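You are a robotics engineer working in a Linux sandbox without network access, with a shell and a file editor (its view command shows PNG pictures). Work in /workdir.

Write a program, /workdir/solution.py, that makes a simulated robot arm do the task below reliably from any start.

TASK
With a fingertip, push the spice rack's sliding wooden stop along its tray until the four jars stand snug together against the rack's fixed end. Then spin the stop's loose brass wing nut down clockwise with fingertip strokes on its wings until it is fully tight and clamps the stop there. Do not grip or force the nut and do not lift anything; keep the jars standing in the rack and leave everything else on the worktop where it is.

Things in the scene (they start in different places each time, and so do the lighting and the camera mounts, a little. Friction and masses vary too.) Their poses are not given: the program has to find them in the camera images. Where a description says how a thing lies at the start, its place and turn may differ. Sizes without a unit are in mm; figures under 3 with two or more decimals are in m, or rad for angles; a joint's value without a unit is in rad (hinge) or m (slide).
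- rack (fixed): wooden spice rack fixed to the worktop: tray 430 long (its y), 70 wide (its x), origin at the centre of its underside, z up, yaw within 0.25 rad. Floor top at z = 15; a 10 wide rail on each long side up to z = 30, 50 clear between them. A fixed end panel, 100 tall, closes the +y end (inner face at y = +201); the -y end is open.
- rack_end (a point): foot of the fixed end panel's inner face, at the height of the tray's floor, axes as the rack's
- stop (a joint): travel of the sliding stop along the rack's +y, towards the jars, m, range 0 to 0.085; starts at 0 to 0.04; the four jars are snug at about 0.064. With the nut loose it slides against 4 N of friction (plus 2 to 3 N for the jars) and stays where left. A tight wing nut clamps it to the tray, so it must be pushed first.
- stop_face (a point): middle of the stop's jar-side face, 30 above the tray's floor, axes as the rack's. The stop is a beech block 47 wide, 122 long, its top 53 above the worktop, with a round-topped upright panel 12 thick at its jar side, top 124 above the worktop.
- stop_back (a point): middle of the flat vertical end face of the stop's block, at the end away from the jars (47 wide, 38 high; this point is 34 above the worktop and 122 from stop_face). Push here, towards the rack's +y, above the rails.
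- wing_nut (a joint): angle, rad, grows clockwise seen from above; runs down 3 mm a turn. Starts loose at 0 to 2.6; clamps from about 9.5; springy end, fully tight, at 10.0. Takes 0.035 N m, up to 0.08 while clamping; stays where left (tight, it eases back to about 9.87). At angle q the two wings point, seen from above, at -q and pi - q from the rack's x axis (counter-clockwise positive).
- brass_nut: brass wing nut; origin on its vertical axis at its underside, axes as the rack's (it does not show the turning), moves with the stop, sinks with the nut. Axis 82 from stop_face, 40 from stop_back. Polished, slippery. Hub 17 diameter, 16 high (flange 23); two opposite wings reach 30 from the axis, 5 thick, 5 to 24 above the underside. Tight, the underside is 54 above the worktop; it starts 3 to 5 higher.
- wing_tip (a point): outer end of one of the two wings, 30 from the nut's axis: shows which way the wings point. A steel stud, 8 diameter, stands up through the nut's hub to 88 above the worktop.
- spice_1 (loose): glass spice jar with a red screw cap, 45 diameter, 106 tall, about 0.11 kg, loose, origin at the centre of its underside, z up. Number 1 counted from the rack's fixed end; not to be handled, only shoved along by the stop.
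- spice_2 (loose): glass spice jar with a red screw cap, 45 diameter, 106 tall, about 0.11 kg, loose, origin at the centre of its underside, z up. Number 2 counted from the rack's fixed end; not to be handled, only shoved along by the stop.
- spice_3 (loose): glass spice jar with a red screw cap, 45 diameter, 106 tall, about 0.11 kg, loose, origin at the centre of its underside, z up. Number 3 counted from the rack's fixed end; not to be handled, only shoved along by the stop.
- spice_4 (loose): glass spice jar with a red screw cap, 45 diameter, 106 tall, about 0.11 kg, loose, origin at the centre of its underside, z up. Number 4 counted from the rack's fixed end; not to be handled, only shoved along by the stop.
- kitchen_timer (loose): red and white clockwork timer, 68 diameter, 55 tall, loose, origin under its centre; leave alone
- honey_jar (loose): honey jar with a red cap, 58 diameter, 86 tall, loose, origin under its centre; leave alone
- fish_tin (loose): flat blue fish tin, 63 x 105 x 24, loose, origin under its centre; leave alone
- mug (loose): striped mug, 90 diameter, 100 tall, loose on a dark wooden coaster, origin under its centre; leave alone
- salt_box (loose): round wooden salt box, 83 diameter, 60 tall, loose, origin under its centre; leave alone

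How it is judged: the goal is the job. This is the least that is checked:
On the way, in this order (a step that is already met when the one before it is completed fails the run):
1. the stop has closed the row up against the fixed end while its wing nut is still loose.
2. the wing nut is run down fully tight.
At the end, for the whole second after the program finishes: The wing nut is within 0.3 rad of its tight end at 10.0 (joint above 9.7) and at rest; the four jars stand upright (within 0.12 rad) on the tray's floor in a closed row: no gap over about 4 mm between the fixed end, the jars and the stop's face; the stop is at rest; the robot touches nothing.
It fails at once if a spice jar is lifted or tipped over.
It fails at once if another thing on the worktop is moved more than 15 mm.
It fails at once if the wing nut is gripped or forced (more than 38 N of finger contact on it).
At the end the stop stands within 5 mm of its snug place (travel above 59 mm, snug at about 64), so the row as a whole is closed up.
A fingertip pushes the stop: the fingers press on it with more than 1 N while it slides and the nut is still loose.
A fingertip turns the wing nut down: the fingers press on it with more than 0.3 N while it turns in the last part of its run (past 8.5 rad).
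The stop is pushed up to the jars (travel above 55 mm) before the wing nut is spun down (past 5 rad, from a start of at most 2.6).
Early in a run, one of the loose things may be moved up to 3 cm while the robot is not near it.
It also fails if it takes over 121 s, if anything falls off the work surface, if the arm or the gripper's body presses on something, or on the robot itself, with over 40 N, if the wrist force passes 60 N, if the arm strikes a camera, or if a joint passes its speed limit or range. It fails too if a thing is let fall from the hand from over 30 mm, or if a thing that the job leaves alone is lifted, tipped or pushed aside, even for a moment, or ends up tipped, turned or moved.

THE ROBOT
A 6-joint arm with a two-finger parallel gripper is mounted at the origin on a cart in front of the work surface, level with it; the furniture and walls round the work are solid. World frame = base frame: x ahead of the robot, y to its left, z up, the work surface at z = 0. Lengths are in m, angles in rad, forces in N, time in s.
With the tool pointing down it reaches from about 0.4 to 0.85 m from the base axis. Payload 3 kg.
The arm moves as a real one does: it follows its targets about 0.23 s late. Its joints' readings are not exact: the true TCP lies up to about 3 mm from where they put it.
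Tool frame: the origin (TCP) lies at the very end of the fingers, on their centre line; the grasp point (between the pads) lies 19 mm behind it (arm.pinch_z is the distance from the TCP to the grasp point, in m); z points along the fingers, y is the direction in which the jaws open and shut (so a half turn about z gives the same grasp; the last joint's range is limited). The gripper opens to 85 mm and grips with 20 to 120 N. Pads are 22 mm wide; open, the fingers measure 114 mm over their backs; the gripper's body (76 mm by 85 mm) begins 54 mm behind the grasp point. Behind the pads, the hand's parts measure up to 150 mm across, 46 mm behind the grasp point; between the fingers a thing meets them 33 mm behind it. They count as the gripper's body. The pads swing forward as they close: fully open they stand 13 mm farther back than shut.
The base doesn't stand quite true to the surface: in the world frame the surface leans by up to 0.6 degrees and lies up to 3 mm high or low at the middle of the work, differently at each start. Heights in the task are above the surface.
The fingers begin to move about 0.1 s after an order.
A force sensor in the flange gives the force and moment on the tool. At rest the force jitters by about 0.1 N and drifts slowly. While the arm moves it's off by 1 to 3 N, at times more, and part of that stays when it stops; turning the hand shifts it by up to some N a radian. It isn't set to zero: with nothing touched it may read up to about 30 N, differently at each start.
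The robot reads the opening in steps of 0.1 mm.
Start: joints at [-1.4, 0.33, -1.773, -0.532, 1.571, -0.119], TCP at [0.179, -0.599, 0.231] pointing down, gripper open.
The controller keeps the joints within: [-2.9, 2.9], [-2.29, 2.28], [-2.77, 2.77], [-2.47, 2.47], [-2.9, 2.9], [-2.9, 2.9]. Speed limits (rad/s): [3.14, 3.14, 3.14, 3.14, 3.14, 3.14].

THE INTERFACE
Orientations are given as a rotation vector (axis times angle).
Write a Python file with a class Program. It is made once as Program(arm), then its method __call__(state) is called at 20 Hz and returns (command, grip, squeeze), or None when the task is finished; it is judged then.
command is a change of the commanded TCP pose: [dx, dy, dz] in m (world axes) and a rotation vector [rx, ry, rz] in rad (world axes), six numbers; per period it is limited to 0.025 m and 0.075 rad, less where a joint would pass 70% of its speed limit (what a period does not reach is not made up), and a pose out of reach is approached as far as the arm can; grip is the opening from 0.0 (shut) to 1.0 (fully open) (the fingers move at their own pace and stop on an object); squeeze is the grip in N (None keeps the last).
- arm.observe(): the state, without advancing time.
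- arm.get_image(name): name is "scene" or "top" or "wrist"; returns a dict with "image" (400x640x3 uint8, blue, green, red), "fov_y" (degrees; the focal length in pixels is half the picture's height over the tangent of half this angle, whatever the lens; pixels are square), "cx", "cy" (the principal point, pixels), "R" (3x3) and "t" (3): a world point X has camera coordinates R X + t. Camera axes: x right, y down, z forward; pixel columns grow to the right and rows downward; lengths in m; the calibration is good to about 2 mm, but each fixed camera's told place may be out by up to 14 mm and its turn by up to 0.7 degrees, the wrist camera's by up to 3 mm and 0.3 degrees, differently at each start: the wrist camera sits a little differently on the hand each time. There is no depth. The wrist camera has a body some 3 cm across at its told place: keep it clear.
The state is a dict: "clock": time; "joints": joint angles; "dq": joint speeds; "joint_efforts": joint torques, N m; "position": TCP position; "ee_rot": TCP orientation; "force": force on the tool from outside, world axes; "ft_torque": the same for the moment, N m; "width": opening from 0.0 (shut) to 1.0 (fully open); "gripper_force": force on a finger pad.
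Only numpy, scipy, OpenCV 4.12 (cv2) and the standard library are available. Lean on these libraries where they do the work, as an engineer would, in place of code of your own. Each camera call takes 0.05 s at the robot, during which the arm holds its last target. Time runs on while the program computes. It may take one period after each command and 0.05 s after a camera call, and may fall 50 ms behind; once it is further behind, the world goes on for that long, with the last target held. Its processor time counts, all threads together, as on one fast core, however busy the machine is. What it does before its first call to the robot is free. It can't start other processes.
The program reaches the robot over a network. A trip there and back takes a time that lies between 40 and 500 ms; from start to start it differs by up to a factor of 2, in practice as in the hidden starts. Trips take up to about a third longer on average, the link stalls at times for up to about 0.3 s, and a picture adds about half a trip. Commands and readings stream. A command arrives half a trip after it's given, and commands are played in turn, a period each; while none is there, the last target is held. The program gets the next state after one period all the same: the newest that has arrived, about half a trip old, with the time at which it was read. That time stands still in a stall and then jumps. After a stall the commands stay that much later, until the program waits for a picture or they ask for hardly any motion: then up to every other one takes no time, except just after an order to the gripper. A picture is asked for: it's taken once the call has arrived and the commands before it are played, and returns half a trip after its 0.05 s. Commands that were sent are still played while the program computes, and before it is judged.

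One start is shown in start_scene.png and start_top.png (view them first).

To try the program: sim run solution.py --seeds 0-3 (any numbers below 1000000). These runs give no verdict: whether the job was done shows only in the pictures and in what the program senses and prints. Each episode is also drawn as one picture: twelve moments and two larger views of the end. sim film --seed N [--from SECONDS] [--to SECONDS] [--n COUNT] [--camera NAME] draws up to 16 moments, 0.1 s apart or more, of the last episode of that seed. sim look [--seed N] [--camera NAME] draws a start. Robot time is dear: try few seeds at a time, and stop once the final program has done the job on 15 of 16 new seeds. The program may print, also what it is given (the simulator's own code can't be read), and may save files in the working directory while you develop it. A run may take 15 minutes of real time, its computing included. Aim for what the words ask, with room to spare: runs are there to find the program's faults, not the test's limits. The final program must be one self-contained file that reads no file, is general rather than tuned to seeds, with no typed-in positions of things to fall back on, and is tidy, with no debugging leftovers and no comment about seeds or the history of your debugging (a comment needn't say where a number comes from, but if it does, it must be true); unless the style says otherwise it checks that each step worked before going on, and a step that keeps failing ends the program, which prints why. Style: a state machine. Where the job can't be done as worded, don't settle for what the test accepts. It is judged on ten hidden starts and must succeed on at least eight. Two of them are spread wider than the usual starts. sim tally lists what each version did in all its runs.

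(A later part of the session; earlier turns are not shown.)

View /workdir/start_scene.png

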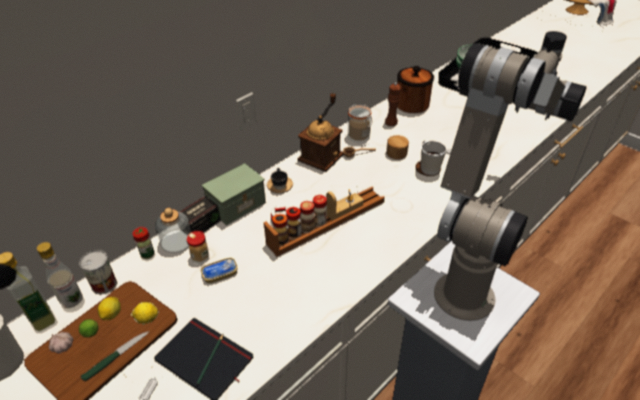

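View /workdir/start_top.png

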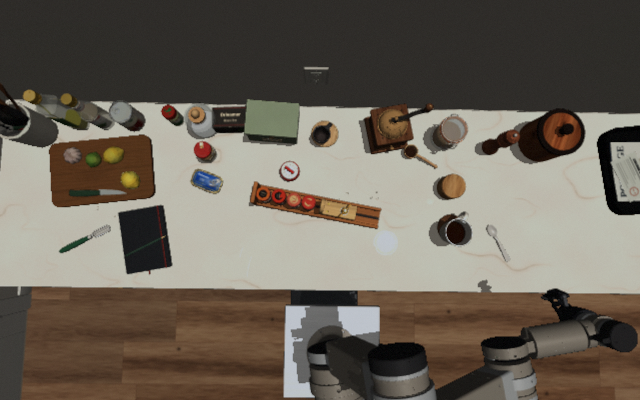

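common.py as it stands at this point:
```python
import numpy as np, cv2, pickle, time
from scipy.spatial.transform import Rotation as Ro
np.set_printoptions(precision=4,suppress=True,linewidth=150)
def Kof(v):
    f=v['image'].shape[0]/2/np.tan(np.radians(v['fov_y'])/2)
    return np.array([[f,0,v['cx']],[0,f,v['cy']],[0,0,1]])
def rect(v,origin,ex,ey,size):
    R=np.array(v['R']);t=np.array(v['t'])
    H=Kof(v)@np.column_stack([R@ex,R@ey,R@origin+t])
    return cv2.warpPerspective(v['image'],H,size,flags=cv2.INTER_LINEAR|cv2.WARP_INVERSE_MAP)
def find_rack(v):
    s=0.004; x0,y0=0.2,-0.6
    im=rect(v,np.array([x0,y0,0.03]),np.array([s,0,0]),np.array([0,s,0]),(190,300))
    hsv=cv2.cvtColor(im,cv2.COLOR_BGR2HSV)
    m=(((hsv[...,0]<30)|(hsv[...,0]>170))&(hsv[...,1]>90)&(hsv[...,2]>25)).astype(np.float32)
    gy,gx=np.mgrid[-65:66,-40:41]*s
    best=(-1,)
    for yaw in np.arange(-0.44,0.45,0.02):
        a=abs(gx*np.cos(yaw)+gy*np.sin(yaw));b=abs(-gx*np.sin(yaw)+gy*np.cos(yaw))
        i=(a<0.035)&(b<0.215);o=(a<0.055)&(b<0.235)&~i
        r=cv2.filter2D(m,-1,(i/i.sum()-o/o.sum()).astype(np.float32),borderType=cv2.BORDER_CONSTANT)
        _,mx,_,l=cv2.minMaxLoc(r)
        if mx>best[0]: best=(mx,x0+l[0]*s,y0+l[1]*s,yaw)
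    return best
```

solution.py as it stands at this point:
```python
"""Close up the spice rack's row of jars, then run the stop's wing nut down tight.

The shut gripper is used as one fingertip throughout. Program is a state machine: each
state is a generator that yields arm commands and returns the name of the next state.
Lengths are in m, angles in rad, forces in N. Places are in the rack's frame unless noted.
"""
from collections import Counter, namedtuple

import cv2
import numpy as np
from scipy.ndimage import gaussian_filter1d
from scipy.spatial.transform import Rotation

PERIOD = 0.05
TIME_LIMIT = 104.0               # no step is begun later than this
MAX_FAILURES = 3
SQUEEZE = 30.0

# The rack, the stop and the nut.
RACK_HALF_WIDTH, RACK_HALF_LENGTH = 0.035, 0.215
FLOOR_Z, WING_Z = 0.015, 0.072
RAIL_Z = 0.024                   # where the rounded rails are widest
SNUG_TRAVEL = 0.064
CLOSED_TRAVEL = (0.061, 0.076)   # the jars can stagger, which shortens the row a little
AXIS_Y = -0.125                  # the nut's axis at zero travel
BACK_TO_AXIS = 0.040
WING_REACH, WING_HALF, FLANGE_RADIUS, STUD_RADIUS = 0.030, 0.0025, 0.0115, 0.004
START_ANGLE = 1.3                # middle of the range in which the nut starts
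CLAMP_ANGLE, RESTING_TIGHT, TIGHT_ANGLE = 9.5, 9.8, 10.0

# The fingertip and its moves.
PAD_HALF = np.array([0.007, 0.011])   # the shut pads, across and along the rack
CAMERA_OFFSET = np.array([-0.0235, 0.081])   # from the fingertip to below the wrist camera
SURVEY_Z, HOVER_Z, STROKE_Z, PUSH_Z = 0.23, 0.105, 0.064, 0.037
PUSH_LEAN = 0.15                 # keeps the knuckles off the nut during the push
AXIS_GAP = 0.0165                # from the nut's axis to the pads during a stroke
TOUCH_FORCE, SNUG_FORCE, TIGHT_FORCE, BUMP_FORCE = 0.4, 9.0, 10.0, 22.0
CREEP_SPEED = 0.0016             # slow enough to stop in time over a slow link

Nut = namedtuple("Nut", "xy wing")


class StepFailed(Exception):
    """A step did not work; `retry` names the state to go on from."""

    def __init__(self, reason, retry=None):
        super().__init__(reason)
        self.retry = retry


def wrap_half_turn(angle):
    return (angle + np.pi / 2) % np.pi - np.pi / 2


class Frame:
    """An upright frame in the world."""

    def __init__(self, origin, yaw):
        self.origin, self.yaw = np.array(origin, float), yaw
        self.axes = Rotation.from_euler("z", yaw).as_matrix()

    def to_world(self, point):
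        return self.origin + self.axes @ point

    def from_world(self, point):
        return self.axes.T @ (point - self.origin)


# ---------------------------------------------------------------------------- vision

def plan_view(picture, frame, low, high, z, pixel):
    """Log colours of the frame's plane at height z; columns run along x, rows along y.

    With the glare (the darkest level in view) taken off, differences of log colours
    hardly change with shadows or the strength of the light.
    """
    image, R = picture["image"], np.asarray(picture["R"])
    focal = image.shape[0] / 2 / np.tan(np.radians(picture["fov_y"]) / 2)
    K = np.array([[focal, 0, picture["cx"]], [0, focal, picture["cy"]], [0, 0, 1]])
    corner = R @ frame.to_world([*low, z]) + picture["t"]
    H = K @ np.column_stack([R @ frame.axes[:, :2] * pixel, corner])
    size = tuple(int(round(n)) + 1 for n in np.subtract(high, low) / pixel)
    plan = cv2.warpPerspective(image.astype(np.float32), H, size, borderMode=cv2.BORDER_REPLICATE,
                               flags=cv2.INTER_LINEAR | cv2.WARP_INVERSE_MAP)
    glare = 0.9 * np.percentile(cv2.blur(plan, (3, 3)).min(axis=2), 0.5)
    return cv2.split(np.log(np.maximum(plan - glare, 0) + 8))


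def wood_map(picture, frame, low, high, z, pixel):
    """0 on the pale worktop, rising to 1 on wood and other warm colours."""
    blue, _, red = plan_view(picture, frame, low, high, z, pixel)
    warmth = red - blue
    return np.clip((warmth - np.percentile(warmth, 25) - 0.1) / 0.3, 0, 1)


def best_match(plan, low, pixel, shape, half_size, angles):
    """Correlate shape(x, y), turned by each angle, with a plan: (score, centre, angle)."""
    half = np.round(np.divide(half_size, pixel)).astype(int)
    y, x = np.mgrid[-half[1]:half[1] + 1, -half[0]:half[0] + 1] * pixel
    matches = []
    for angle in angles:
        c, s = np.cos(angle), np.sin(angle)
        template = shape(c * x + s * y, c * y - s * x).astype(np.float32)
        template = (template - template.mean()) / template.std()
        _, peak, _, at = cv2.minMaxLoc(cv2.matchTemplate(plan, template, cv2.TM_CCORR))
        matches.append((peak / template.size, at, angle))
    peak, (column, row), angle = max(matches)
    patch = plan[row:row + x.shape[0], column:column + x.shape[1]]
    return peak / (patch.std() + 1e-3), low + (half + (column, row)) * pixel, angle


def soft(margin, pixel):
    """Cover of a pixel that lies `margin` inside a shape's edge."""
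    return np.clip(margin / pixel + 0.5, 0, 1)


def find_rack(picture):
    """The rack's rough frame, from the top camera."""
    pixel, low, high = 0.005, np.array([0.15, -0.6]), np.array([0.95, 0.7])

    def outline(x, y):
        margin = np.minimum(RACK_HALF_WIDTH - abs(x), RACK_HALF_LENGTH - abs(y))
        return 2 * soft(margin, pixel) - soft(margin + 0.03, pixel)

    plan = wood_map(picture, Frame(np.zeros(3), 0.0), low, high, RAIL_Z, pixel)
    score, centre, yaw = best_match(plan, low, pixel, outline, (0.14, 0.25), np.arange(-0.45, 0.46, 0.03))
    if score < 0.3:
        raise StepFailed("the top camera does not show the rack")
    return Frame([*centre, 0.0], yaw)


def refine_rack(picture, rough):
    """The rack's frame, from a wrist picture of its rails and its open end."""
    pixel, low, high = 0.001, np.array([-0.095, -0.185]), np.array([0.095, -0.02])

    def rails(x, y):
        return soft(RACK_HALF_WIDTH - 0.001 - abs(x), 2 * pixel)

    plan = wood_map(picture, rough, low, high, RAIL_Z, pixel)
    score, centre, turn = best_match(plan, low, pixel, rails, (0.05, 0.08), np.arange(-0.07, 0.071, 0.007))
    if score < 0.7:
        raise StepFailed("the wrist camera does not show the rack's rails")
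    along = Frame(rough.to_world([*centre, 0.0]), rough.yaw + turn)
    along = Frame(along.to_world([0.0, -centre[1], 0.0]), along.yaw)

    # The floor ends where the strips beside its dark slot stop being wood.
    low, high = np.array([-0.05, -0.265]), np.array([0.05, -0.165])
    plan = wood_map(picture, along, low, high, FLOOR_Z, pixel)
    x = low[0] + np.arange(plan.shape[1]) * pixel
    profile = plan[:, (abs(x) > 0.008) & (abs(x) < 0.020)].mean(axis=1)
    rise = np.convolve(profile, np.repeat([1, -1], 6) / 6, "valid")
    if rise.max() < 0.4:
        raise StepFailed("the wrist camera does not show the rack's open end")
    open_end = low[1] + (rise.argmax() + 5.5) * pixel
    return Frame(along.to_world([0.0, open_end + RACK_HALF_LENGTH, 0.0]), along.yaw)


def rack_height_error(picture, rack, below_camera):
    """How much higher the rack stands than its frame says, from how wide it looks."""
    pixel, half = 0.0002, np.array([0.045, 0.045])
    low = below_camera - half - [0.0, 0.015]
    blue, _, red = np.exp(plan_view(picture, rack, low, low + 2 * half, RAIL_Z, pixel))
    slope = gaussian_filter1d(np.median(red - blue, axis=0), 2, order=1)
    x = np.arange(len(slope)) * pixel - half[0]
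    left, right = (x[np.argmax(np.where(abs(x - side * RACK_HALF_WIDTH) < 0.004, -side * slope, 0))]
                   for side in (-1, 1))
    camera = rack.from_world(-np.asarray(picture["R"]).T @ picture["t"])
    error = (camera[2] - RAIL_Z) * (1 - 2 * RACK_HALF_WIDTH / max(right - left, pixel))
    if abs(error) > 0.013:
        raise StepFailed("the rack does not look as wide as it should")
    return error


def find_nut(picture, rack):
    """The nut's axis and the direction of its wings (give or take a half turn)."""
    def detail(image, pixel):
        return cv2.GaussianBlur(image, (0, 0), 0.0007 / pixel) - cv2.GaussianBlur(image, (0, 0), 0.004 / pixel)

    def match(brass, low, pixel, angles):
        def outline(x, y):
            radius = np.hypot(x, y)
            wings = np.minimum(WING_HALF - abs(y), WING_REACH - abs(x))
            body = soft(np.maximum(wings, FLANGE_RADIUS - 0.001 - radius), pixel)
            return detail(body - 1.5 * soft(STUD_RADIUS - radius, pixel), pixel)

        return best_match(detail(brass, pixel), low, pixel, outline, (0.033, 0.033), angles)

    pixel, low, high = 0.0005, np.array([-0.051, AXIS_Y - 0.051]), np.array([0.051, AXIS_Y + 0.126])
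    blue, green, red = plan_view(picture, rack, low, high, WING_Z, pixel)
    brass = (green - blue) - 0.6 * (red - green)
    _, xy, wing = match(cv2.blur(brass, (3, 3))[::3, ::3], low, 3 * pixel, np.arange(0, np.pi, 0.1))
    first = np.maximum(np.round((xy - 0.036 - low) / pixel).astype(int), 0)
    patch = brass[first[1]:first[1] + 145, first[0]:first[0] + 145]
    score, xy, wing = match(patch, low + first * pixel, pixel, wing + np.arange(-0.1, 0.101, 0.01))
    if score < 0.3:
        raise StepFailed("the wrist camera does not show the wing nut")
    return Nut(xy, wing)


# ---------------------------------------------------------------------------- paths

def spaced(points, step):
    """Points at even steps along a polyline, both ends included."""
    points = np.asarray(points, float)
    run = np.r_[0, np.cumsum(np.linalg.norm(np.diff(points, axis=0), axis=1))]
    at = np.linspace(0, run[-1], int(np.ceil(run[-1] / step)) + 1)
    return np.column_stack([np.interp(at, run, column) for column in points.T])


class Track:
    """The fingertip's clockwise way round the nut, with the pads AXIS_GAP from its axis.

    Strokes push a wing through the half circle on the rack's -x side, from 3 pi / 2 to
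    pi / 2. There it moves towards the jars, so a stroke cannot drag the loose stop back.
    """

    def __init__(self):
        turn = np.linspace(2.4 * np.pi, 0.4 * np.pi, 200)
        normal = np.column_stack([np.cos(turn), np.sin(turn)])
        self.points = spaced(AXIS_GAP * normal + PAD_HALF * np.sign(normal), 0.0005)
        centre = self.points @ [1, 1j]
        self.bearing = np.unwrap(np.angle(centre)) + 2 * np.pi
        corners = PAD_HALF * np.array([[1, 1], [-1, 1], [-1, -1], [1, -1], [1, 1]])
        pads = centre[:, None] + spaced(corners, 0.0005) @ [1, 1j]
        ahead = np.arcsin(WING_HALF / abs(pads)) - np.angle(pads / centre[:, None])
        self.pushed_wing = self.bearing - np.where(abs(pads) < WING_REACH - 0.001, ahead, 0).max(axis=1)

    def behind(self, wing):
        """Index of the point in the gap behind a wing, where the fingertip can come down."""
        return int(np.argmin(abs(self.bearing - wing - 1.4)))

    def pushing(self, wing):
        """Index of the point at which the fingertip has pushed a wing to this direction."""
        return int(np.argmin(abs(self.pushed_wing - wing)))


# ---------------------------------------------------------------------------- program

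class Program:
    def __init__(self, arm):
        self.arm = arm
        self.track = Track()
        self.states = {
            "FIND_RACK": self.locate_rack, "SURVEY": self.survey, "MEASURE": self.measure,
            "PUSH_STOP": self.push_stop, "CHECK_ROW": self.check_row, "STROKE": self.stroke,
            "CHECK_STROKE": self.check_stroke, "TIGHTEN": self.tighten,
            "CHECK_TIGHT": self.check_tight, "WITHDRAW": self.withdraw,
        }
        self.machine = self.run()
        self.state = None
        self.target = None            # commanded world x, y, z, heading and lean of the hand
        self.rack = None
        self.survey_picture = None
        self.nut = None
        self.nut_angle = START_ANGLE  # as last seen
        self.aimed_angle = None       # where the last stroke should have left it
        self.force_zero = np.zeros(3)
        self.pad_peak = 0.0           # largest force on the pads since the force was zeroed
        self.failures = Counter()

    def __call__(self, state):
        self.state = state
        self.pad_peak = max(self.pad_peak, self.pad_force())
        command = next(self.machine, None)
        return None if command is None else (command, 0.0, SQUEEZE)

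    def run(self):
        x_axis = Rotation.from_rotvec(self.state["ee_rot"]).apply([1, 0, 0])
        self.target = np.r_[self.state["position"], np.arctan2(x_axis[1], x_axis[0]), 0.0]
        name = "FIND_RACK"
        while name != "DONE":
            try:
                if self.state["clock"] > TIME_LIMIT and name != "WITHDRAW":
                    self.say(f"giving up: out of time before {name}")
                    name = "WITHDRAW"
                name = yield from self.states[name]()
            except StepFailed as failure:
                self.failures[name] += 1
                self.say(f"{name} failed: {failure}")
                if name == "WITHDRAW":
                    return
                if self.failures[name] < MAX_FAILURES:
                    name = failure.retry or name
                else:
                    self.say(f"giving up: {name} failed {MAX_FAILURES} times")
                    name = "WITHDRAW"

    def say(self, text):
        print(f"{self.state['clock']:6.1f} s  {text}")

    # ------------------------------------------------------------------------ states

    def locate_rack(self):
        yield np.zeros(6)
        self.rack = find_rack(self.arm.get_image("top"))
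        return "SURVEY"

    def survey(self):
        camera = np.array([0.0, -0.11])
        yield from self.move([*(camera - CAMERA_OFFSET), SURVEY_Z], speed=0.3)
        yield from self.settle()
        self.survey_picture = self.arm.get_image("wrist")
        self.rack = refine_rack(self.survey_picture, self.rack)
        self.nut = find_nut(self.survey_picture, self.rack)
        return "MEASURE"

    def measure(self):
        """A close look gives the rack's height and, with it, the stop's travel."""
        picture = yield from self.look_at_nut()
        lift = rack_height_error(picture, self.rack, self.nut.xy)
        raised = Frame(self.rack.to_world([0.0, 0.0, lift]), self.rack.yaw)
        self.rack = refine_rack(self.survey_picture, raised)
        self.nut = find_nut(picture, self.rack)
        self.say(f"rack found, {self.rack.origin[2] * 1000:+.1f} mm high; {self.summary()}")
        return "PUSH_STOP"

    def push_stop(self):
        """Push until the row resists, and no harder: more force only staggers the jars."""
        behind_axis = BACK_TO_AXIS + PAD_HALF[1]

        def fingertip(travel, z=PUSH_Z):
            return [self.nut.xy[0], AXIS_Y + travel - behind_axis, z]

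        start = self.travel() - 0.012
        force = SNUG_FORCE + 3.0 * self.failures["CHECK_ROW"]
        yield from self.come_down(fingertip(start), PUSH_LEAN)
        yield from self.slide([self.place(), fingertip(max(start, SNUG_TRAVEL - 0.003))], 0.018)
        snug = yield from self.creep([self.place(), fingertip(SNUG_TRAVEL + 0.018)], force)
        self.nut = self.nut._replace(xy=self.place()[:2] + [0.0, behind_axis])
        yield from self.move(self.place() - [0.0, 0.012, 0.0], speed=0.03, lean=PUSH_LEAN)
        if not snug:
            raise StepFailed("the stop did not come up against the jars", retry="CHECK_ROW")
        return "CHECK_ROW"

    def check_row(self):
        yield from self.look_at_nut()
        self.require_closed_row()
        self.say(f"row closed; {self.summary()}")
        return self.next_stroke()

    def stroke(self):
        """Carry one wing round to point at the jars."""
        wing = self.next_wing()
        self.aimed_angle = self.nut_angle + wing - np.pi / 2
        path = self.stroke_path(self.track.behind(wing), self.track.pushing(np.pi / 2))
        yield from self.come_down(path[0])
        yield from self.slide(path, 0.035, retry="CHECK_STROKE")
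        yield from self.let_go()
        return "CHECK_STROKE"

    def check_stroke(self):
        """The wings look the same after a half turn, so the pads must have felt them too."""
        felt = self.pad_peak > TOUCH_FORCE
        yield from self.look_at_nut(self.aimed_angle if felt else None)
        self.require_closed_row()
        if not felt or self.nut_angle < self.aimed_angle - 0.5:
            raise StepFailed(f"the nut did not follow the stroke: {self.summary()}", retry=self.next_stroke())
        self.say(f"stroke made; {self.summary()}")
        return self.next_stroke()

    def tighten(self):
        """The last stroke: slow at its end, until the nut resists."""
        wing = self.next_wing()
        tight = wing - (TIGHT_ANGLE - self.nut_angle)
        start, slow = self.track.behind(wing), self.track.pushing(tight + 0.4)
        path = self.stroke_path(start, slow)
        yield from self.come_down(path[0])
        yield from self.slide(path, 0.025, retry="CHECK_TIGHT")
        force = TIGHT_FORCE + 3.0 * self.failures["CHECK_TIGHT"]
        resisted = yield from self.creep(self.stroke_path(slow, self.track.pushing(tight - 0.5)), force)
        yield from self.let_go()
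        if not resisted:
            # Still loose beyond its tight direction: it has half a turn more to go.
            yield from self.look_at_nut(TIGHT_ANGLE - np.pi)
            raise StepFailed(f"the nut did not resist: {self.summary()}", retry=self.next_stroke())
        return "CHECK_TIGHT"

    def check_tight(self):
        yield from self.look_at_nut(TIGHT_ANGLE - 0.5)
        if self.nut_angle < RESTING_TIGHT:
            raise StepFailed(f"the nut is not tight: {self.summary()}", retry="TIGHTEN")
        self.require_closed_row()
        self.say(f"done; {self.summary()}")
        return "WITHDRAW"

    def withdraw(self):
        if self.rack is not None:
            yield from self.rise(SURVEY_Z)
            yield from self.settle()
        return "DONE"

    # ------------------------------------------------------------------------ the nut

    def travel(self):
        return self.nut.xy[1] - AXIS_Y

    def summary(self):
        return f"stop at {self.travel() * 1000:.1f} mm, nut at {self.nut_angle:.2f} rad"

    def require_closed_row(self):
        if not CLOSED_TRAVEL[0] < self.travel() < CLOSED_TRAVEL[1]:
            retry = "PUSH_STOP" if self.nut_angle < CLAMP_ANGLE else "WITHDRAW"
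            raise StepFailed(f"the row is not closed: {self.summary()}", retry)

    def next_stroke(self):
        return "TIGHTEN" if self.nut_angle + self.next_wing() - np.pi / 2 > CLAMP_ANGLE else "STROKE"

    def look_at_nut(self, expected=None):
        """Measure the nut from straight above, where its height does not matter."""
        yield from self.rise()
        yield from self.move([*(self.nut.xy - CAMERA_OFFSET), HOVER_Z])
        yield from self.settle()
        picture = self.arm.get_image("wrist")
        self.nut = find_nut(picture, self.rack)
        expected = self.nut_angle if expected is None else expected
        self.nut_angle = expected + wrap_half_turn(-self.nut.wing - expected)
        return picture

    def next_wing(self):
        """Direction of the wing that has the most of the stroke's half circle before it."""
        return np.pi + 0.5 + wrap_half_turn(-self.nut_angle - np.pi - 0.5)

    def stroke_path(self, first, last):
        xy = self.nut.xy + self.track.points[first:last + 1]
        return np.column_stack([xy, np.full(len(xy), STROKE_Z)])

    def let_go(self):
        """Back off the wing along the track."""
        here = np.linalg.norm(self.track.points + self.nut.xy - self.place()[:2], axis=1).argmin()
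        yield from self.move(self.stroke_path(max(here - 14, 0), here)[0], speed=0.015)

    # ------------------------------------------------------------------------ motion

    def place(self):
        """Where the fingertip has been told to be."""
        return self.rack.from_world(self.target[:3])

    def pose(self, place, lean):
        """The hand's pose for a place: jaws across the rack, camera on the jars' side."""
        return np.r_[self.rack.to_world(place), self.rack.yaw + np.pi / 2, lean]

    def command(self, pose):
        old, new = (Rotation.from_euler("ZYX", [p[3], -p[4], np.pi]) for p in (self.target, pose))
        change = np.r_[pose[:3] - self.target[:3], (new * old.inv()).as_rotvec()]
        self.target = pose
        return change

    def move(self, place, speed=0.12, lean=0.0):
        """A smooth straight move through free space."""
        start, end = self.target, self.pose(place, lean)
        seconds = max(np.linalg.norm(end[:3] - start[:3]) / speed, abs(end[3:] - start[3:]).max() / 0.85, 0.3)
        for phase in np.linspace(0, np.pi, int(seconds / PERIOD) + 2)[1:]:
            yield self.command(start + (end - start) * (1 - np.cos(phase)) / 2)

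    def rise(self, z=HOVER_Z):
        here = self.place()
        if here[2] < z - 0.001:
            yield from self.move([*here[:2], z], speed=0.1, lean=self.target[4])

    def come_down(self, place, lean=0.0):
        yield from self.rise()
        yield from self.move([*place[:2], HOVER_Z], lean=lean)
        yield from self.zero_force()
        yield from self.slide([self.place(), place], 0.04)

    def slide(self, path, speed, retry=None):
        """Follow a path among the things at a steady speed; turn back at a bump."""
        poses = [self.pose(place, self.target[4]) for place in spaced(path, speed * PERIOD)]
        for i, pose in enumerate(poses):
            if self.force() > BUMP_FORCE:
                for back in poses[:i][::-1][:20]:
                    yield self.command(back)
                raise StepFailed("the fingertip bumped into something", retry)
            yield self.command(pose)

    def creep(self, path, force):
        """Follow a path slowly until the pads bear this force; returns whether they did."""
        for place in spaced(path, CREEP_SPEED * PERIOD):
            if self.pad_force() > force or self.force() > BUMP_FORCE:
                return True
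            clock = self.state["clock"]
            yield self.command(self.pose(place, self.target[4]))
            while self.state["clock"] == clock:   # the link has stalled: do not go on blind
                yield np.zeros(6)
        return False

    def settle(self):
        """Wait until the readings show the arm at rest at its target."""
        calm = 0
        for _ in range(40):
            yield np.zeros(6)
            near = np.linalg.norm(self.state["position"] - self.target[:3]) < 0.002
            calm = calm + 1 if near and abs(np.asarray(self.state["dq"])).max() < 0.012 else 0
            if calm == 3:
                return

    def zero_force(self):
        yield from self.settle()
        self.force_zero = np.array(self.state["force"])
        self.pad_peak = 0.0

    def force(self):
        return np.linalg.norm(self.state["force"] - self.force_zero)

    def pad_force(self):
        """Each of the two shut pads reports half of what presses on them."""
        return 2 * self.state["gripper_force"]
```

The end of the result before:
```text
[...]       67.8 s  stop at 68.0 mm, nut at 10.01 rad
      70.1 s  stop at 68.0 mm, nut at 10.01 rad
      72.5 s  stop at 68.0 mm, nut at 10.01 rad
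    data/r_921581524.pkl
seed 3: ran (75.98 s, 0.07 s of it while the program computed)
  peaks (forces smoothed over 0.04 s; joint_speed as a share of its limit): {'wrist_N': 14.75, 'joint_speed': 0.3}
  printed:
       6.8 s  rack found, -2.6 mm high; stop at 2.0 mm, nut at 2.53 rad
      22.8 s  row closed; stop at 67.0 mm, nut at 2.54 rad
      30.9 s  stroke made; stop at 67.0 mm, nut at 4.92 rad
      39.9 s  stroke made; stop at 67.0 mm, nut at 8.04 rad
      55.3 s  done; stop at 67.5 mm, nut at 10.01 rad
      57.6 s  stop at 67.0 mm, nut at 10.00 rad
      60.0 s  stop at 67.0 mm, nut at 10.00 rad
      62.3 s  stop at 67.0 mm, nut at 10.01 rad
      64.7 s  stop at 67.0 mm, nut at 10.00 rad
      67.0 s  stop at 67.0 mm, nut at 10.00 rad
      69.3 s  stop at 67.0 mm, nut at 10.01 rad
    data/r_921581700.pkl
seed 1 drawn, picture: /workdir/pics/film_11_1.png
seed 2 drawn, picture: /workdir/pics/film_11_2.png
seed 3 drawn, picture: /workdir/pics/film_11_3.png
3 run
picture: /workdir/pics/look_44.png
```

```bash
cd /workdir; python3 - <<'E'
import pickle,glob,cv2,numpy as np, solution as S
from common import rect
o=[]
for f in ('data/r_921584103.pkl','data/r_921581524.pkl','data/r_921581700.pkl'):
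    d=pickle.load(open(f,'rb')); fr=S.Frame(*d['rack']); s=0.0005
    im=rect(d['pics'][-2][3],fr.to_world([-0.06,0.23,0.121]),fr.axes[:,0]*s,-fr.axes[:,1]*s,(240,700)); cv2.line(im,(120,0),(120,700),(0,255,0)); o.append(im)
    p=d['pics'][-3][3]['image']; o.append(cv2.resize(p[10:185,258:378],None,fx=4,fy=4,interpolation=cv2.INTER_CUBIC))
cv2.imwrite('m.png',np.hstack(o))
top=pickle.load(open('data/p0.pkl','rb'))['top']
bm=S.best_match; sc=[]
def w(*a):
    r=bm(*a); sc.append(round(float(r[0]),2)); return r
S.best_match=w; t=[]
for i in list(range(1,7))+list(range(9,45)):
    v=dict(top); v['image']=cv2.imread(f'pics/look_{i}.png'); fr=S.find_rack(v); print(i,fr.origin.round(3),round(fr.yaw,2),sc[-1])
    s=0.002; im=rect(v,fr.to_world([-0.12,0.3,0.024]),-fr.axes[:,1]*s,fr.axes[:,0]*s,(300,120)); cv2.rectangle(im,(42,42),(258,78),(0,255,0)); t.append(im)
cv2.imwrite('m2.png',np.vstack([np.hstack(t[i:i+6]) for i in range(0,42,6)]))
E
```

View /workdir/m.png

View /workdir/m2.png

```text
1 [0.5  0.08 0.  ] -0.24 0.73
2 [0.61 0.21 0.  ] 0.24 0.68
3 [ 0.48 -0.05  0.  ] -0.18 0.76
4 [ 0.51 -0.07  0.  ] 0.06 0.76
5 [0.49 0.02 0.  ] -0.18 0.73
6 [0.54 0.03 0.  ] -0.09 0.75
9 [0.495 0.12  0.   ] -0.15 0.76
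10 [ 0.445 -0.045  0.   ] -0.24 0.74
11 [0.485 0.195 0.   ] -0.18 0.74
12 [0.56  0.135 0.   ] -0.12 0.71
13 [0.535 0.145 0.   ] 0.21 0.71
14 [0.515 0.02  0.   ] -0.21 0.71
15 [0.475 0.075 0.   ] -0.09 0.75
16 [0.51 0.01 0.  ] -0.06 0.73
17 [0.465 0.035 0.   ] -0.21 0.76
18 [0.5  0.12 0.  ] -0.21 0.75
19 [0.5   0.025 0.   ] 0.03 0.76
20 [0.475 0.17  0.   ] -0.24 0.74
21 [0.475 0.09  0.   ] 0.06 0.76
22 [0.49  0.165 0.   ] -0.21 0.73
23 [ 0.55  -0.035  0.   ] -0.0 0.73
24 [0.535 0.09  0.   ] -0.09 0.75
25 [0.525 0.02  0.   ] 0.12 0.74
26 [0.525 0.14  0.   ] -0.12 0.75
27 [0.52  0.085 0.   ] -0.21 0.72
28 [ 0.45  -0.045  0.   ] -0.12 0.77
29 [ 0.48  -0.045  0.   ] 0.03 0.76
30 [0.53 0.03 0.  ] -0.03 0.76
31 [0.475 0.045 0.   ] -0.09 0.75
32 [ 0.475 -0.03   0.   ] -0.12 0.75
33 [0.52 0.06 0.  ] 0.09 0.73
34 [0.56 0.02 0.  ] 0.21 0.73
35 [0.515 0.125 0.   ] -0.03 0.69
36 [ 0.56 -0.03  0.  ] 0.09 0.72
37 [ 0.51 -0.05  0.  ] 0.06 0.74
38 [0.515 0.    0.   ] -0.09 0.75
39 [0.505 0.17  0.   ] -0.24 0.72
40 [0.425 0.15  0.   ] 0.15 0.75
41 [ 0.52 -0.04  0.  ] 0.06 0.73
42 [0.515 0.    0.   ] 0.18 0.75
43 [ 0.525 -0.025  0.   ] 0.24 0.75
44 [0.46  0.115 0.   ] 0.15 0.73
```

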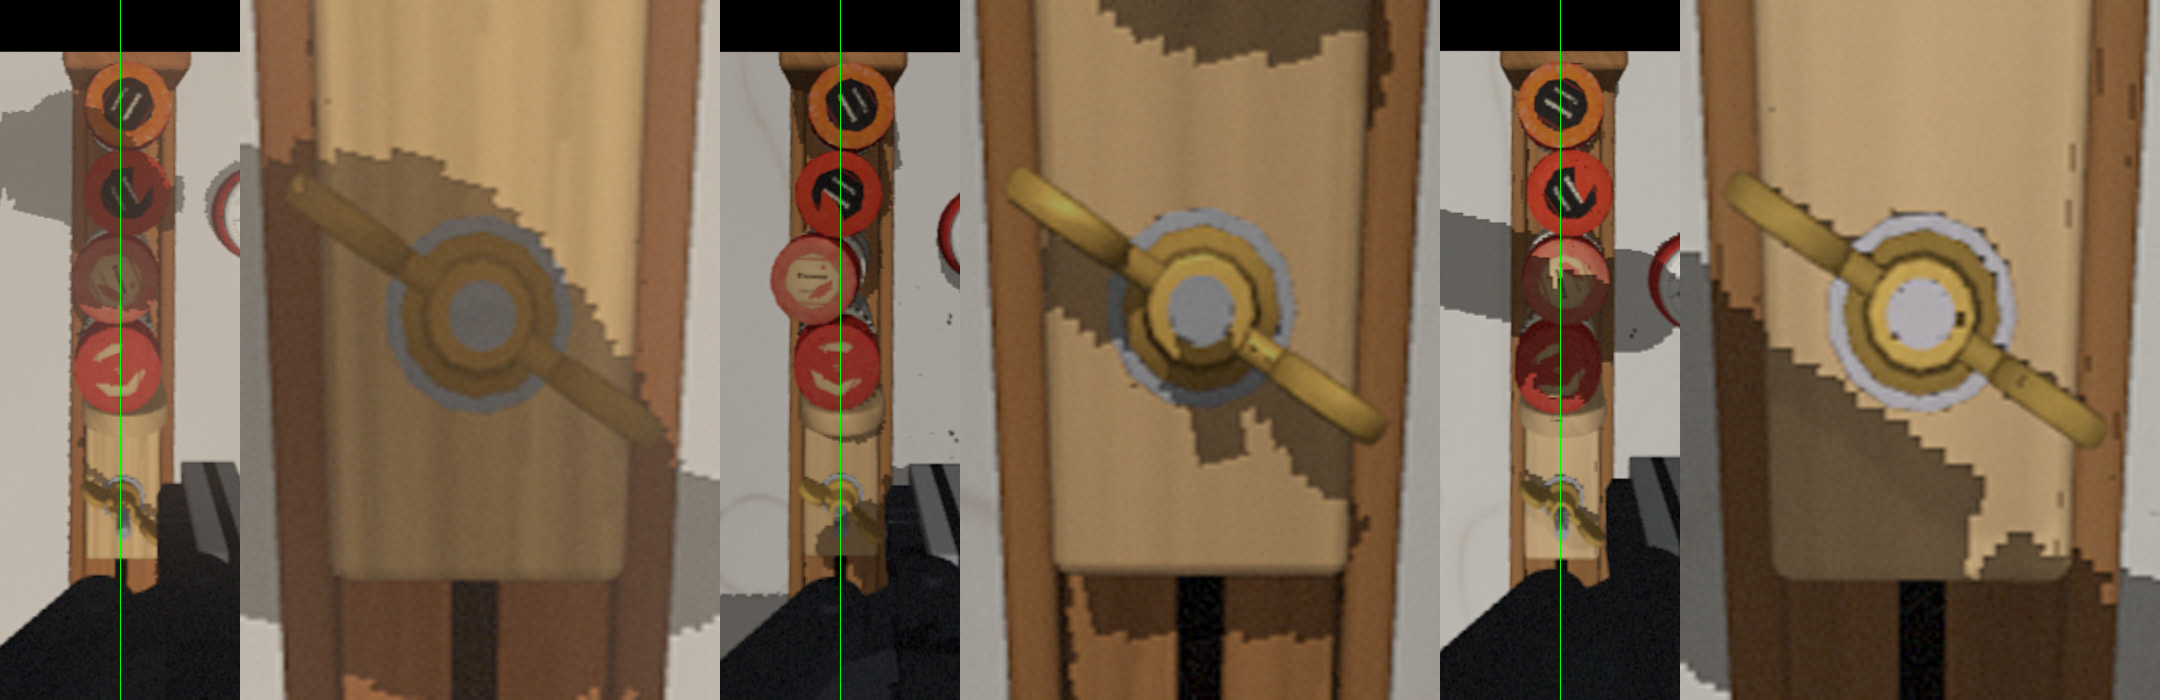

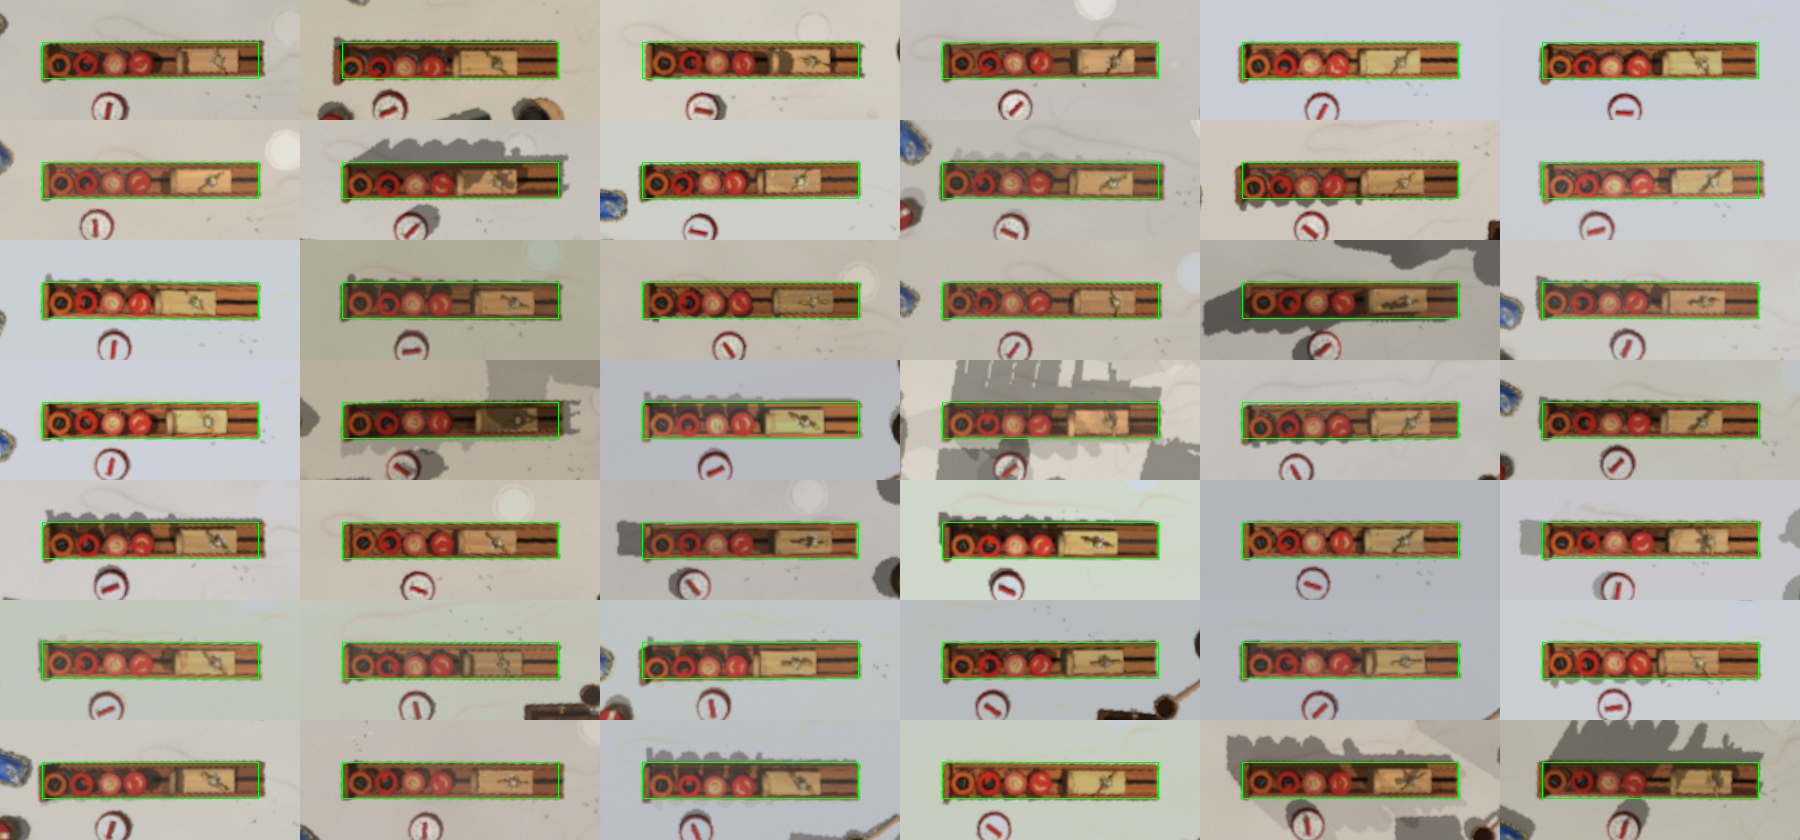

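```bash
cd /workdir; cat > pf.py <<'E'
import pickle,glob,cv2,numpy as np,sys, solution as S
im=np.full((800,1500,3),255,np.uint8)
X=lambda t:int((t-45)*55); Y=lambda f:int(780-f*52)
for t in range(45,73): cv2.line(im,(X(t),0),(X(t),800),(220,)*3); cv2.putText(im,str(t),(X(t),795),0,.5,(0,0,0))
for f in range(15): cv2.line(im,(0,Y(f)),(1500,Y(f)),(220,)*3); cv2.putText(im,str(f),(0,Y(f)),0,.5,(0,0,0))
cols=[(255,0,0),(0,150,0),(0,0,255),(200,0,200),(0,160,200),(0,0,0),(160,160,0),(100,100,100)]
for k,f in enumerate(sys.argv[1:]):
    d=pickle.load(open(f,'rb')); fr=S.Frame(*d['rack'])
    L=[(fr.from_world(st['position']),2*st['gripper_force']) for n,st,tg,fz in d['log'] if n=='PUSH_STOP']
    pics=[p for p in d['pics'] if p[1] in('MEASURE','CHECK_ROW')]
    t0,t1=[(S.find_nut(p[3],fr).xy[1]-S.AXIS_Y)*1e3 for p in pics[:2]]
    y=np.array([(p[1]-S.AXIS_Y+0.051)*1e3 for p,F in L]); F=np.array([F for p,F in L]); i0=np.argmax(F>2)
    print(f,'start',t0,'first contact',y[i0-1:i0+1].round(1),'end',t1,'finger max',y[F>1].max().round(1),'peak',F.max().round(1),'slide',np.median(F[i0+2:i0+12]).round(2))
    off=t1-y[F>1].max()
    cv2.polylines(im,[np.array([(X(a+off),Y(b)) for a,b in zip(y[i0-1:],F[i0-1:])],np.int32)],False,cols[k%8],2)
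cv2.imwrite('m.png',im)
E
python3 pf.py data/r_921556091.pkl data/r_921584103.pkl data/r_921581524.pkl data/r_921581700.pkl
```

View /workdir/m.png

```text
data/r_921556091.pkl start 3.00000000000003 first contact [5.5 6.4] end 68.00000000000001 finger max 71.6 peak 11.0 slide 4.07
data/r_921584103.pkl start 32.5 first contact [33.8 35. ] end 67.00000000000001 finger max 70.1 peak 11.4 slide 4.08
data/r_921581524.pkl start 15.500000000000014 first contact [18.3 19.4] end 68.5 finger max 72.3 peak 12.5 slide 4.07
data/r_921581700.pkl start 2.0000000000000293 first contact [3.3 3.6] end 67.00000000000001 finger max 68.8 peak 12.4 slide 4.07
```

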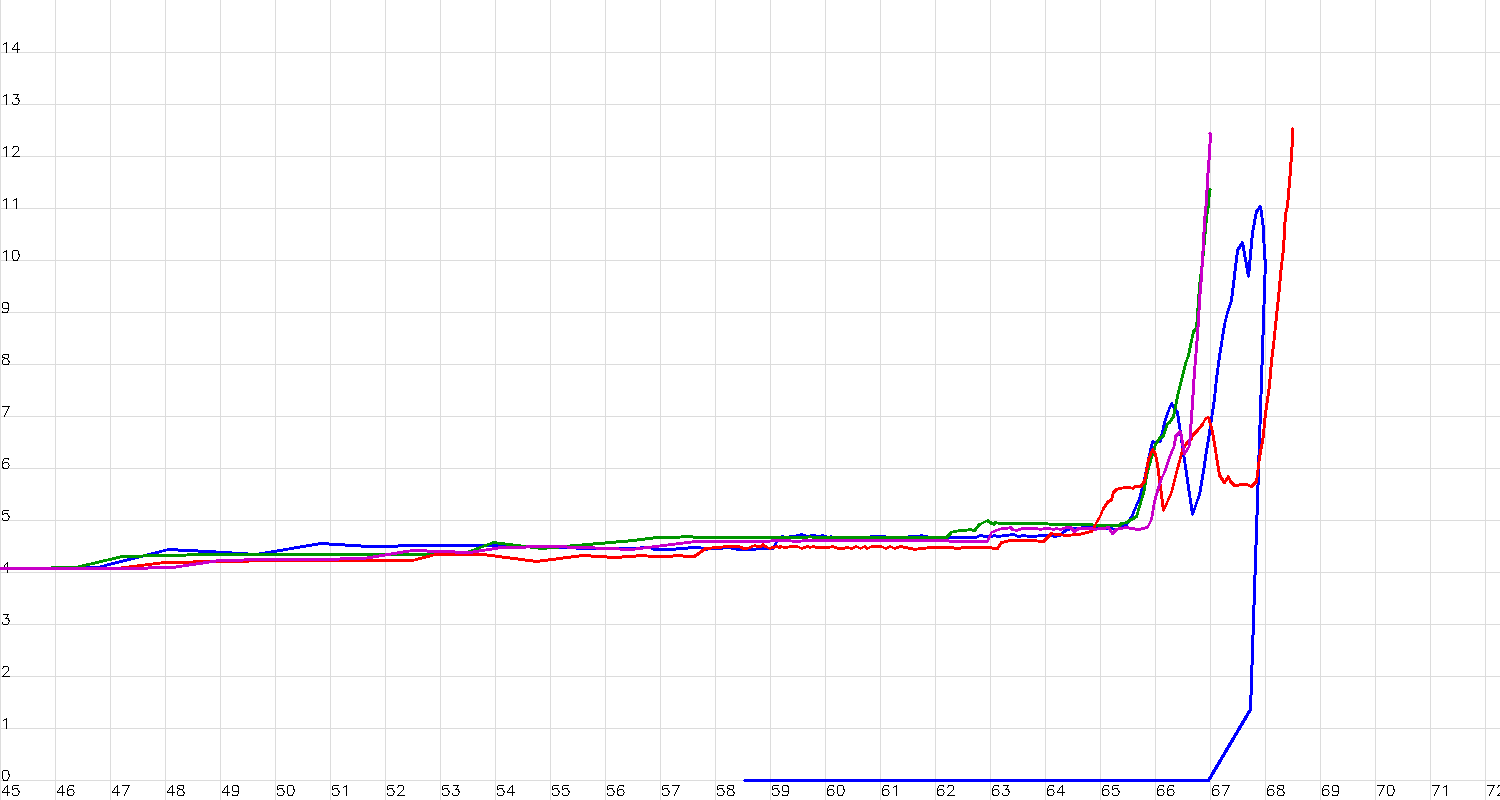

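```bash
cd /workdir; python3 - <<'E'
s=open('solution.py').read()
def rep(a,b):
    global s
    assert s.count(a)==1,(a,s.count(a)); s=s.replace(a,b)
rep('(0.061, 0.076)','(0.063, 0.076)')
rep('''TOUCH_FORCE, SNUG_FORCE, TIGHT_FORCE, BUMP_FORCE = 0.4, 9.0, 10.0, 22.0
CREEP_SPEED = 0.0016             # slow enough to stop in time over a slow link
''','''SLIDING_FORCE = 4.7              # the least that it takes to slide the stop with all the jars
SNUG_RISE = 0.6                  # more than one further jar adds
TOUCH_FORCE, TIGHT_FORCE, BUMP_FORCE = 0.4, 10.0, 22.0
''')
rep('''        self.pad_peak = 0.0           # largest force on the pads since the force was zeroed
''','''        self.pad_forces = []          # readings since the force was last zeroed
''')
rep('''        self.pad_peak = max(self.pad_peak, self.pad_force())
''','''        self.pad_forces.append(2 * state["gripper_force"])   # it reports half of a push on the shut pads
''')
rep('''        """Push until the row resists, and no harder: more force only staggers the jars."""
''','''        """Push until the force first steps up: any harder, and the row buckles sideways."""
''')
rep('''        start = self.travel() - 0.012
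        force = SNUG_FORCE + 3.0 * self.failures["CHECK_ROW"]
''','''        def row_resists():
            sliding = max(np.median(self.pad_forces[-40:]), SLIDING_FORCE + self.failures["CHECK_ROW"])
            return self.pad_forces[-1] > sliding + SNUG_RISE

        start = self.travel() - 0.012
''')
rep('fingertip(SNUG_TRAVEL + 0.018)], force)','fingertip(SNUG_TRAVEL + 0.014)], 0.001, row_resists)')
rep('felt = self.pad_peak > TOUCH_FORCE','felt = max(self.pad_forces) > TOUCH_FORCE')
rep('''        resisted = yield from self.creep(self.stroke_path(slow, self.track.pushing(tight - 0.5)), force)
''','''        resisted = yield from self.creep(self.stroke_path(slow, self.track.pushing(tight - 0.5)), 0.0016,
                                         lambda: self.pad_forces[-1] > force)
''')
rep('''    def creep(self, path, force):
        """Follow a path slowly until the pads bear this force; returns whether they did."""
        for place in spaced(path, CREEP_SPEED * PERIOD):
            if self.pad_force() > force or''','''    def creep(self, path, speed, resisted):
        """Follow a path slowly until resisted() holds; returns whether it did."""
        for place in spaced(path, speed * PERIOD):
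            if resisted() or''')
rep('''        self.pad_peak = 0.0
''','''        self.pad_forces = self.pad_forces[-1:]
''')
s=s[:s.index("\n    def pad_force(self)")]
open('solution.py','w').write(s)
E
cat > devextra.py <<'E'

_E=Program
class Program(_E):
    def withdraw(self):
        yield from self.rise(0.25)
        yield from self.move([0.0235,0.065,0.25]); yield from self.settle(); self.arm.get_image('wrist')
        return "DONE"
E
cat > caps.py <<'E'
import pickle,glob,cv2,sys,numpy as np, solution as S
from common import rect
o=[]
for f in sys.argv[1:]:
    d=pickle.load(open(f,'rb')); fr=S.Frame(*d['rack']); s=0.0004
    im=rect(d['pics'][-2][3],fr.to_world([-0.05,0.22,0.121]),fr.axes[:,0]*s,-fr.axes[:,1]*s,(250,600))
    for x in (-0.025,0,0.025): c=int(125+x/s); cv2.line(im,(c,0),(c,700),(0,255,0))
    o.append(im)
cv2.imwrite('m2.png',np.hstack(o))
E
cat solution.py devextra.py devtail.py > dev.py; sim run dev.py --seeds 2,0,41,20 | tee out.txt; F=$(grep -o 'data/r_.*pkl' out.txt); python3 pf.py $F; python3 caps.py $F
```

View /workdir/m2.png

View /workdir/m.png

```text
seed 2: ran (66.16 s, 0.07 s of it while the program computed)
  peaks (forces smoothed over 0.04 s; joint_speed as a share of its limit): {'wrist_N': 13.37, 'joint_speed': 0.3}
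  printed:
       6.7 s  rack found, -2.6 mm high; stop at 15.5 mm, nut at 1.33 rad
      24.9 s  row closed; stop at 65.5 mm, nut at 1.33 rad
      34.3 s  stroke made; stop at 65.5 mm, nut at 5.03 rad
      43.2 s  stroke made; stop at 65.5 mm, nut at 8.15 rad
      59.5 s  done; stop at 65.5 mm, nut at 10.00 rad
    data/r_921617698.pkl
seed 0: ran (76.48 s, 0.07 s of it while the program computed)
  peaks (forces smoothed over 0.04 s; joint_speed as a share of its limit): {'wrist_N': 12.93, 'joint_speed': 0.25}
  printed:
       6.6 s  rack found, +2.5 mm high; stop at 4.0 mm, nut at 0.32 rad
      27.4 s  row closed; stop at 67.5 mm, nut at 0.32 rad
      35.1 s  stroke made; stop at 67.5 mm, nut at 1.85 rad
      44.1 s  stroke made; stop at 67.0 mm, nut at 5.01 rad
      53.1 s  stroke made; stop at 67.0 mm, nut at 8.12 rad
      69.6 s  done; stop at 67.5 mm, nut at 10.00 rad
    data/r_921618319.pkl
seed 41: ran (62.28 s, 0.09 s of it while the program computed)
  peaks (forces smoothed over 0.04 s; joint_speed as a share of its limit): {'wrist_N': 14.12, 'joint_speed': 0.26}
  printed:
       7.1 s  rack found, +4.4 mm high; stop at 15.0 mm, nut at 1.51 rad
      23.6 s  row closed; stop at 68.0 mm, nut at 1.52 rad
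      32.7 s  stroke made; stop at 68.0 mm, nut at 4.90 rad
      41.7 s  stroke made; stop at 68.0 mm, nut at 8.01 rad
      55.9 s  done; stop at 68.0 mm, nut at 10.00 rad
    data/r_921616409.pkl
seed 20: ran (65.76 s, 0.08 s of it while the program computed)
  peaks (forces smoothed over 0.04 s; joint_speed as a share of its limit): {'wrist_N': 13.72, 'joint_speed': 0.29}
  printed:
       7.1 s  rack found, +3.2 mm high; stop at 21.5 mm, nut at 1.60 rad
      24.8 s  row closed; stop at 67.5 mm, nut at 1.61 rad
      34.0 s  stroke made; stop at 67.5 mm, nut at 4.91 rad
      43.1 s  stroke made; stop at 67.5 mm, nut at 8.02 rad
      58.9 s  done; stop at 67.5 mm, nut at 10.00 rad
    data/r_921616278.pkl
seed 0 drawn, picture: /workdir/pics/film_15_0.png
seed 2 drawn, picture: /workdir/pics/film_15_2.png
seed 20 drawn, picture: /workdir/pics/film_15_20.png
seed 41 drawn, picture: /workdir/pics/film_15_41.png
4 run
data/r_921617698.pkl start 15.500000000000014 first contact [17.8 19.2] end 65.50000000000001 finger max 69.3 peak 5.6 slide 4.07
data/r_921618319.pkl start 4.0000000000000036 first contact [7.1 7.8] end 67.50000000000001 finger max 70.6 peak 6.5 slide 4.07
data/r_921616409.pkl start 15.000000000000014 first contact [14.6 15.6] end 68.0 finger max 67.6 peak 5.6 slide 4.07
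data/r_921616278.pkl start 21.500000000000018 first contact [22.7 23.4] end 67.50000000000001 finger max 68.7 peak 5.8 slide 4.07
```

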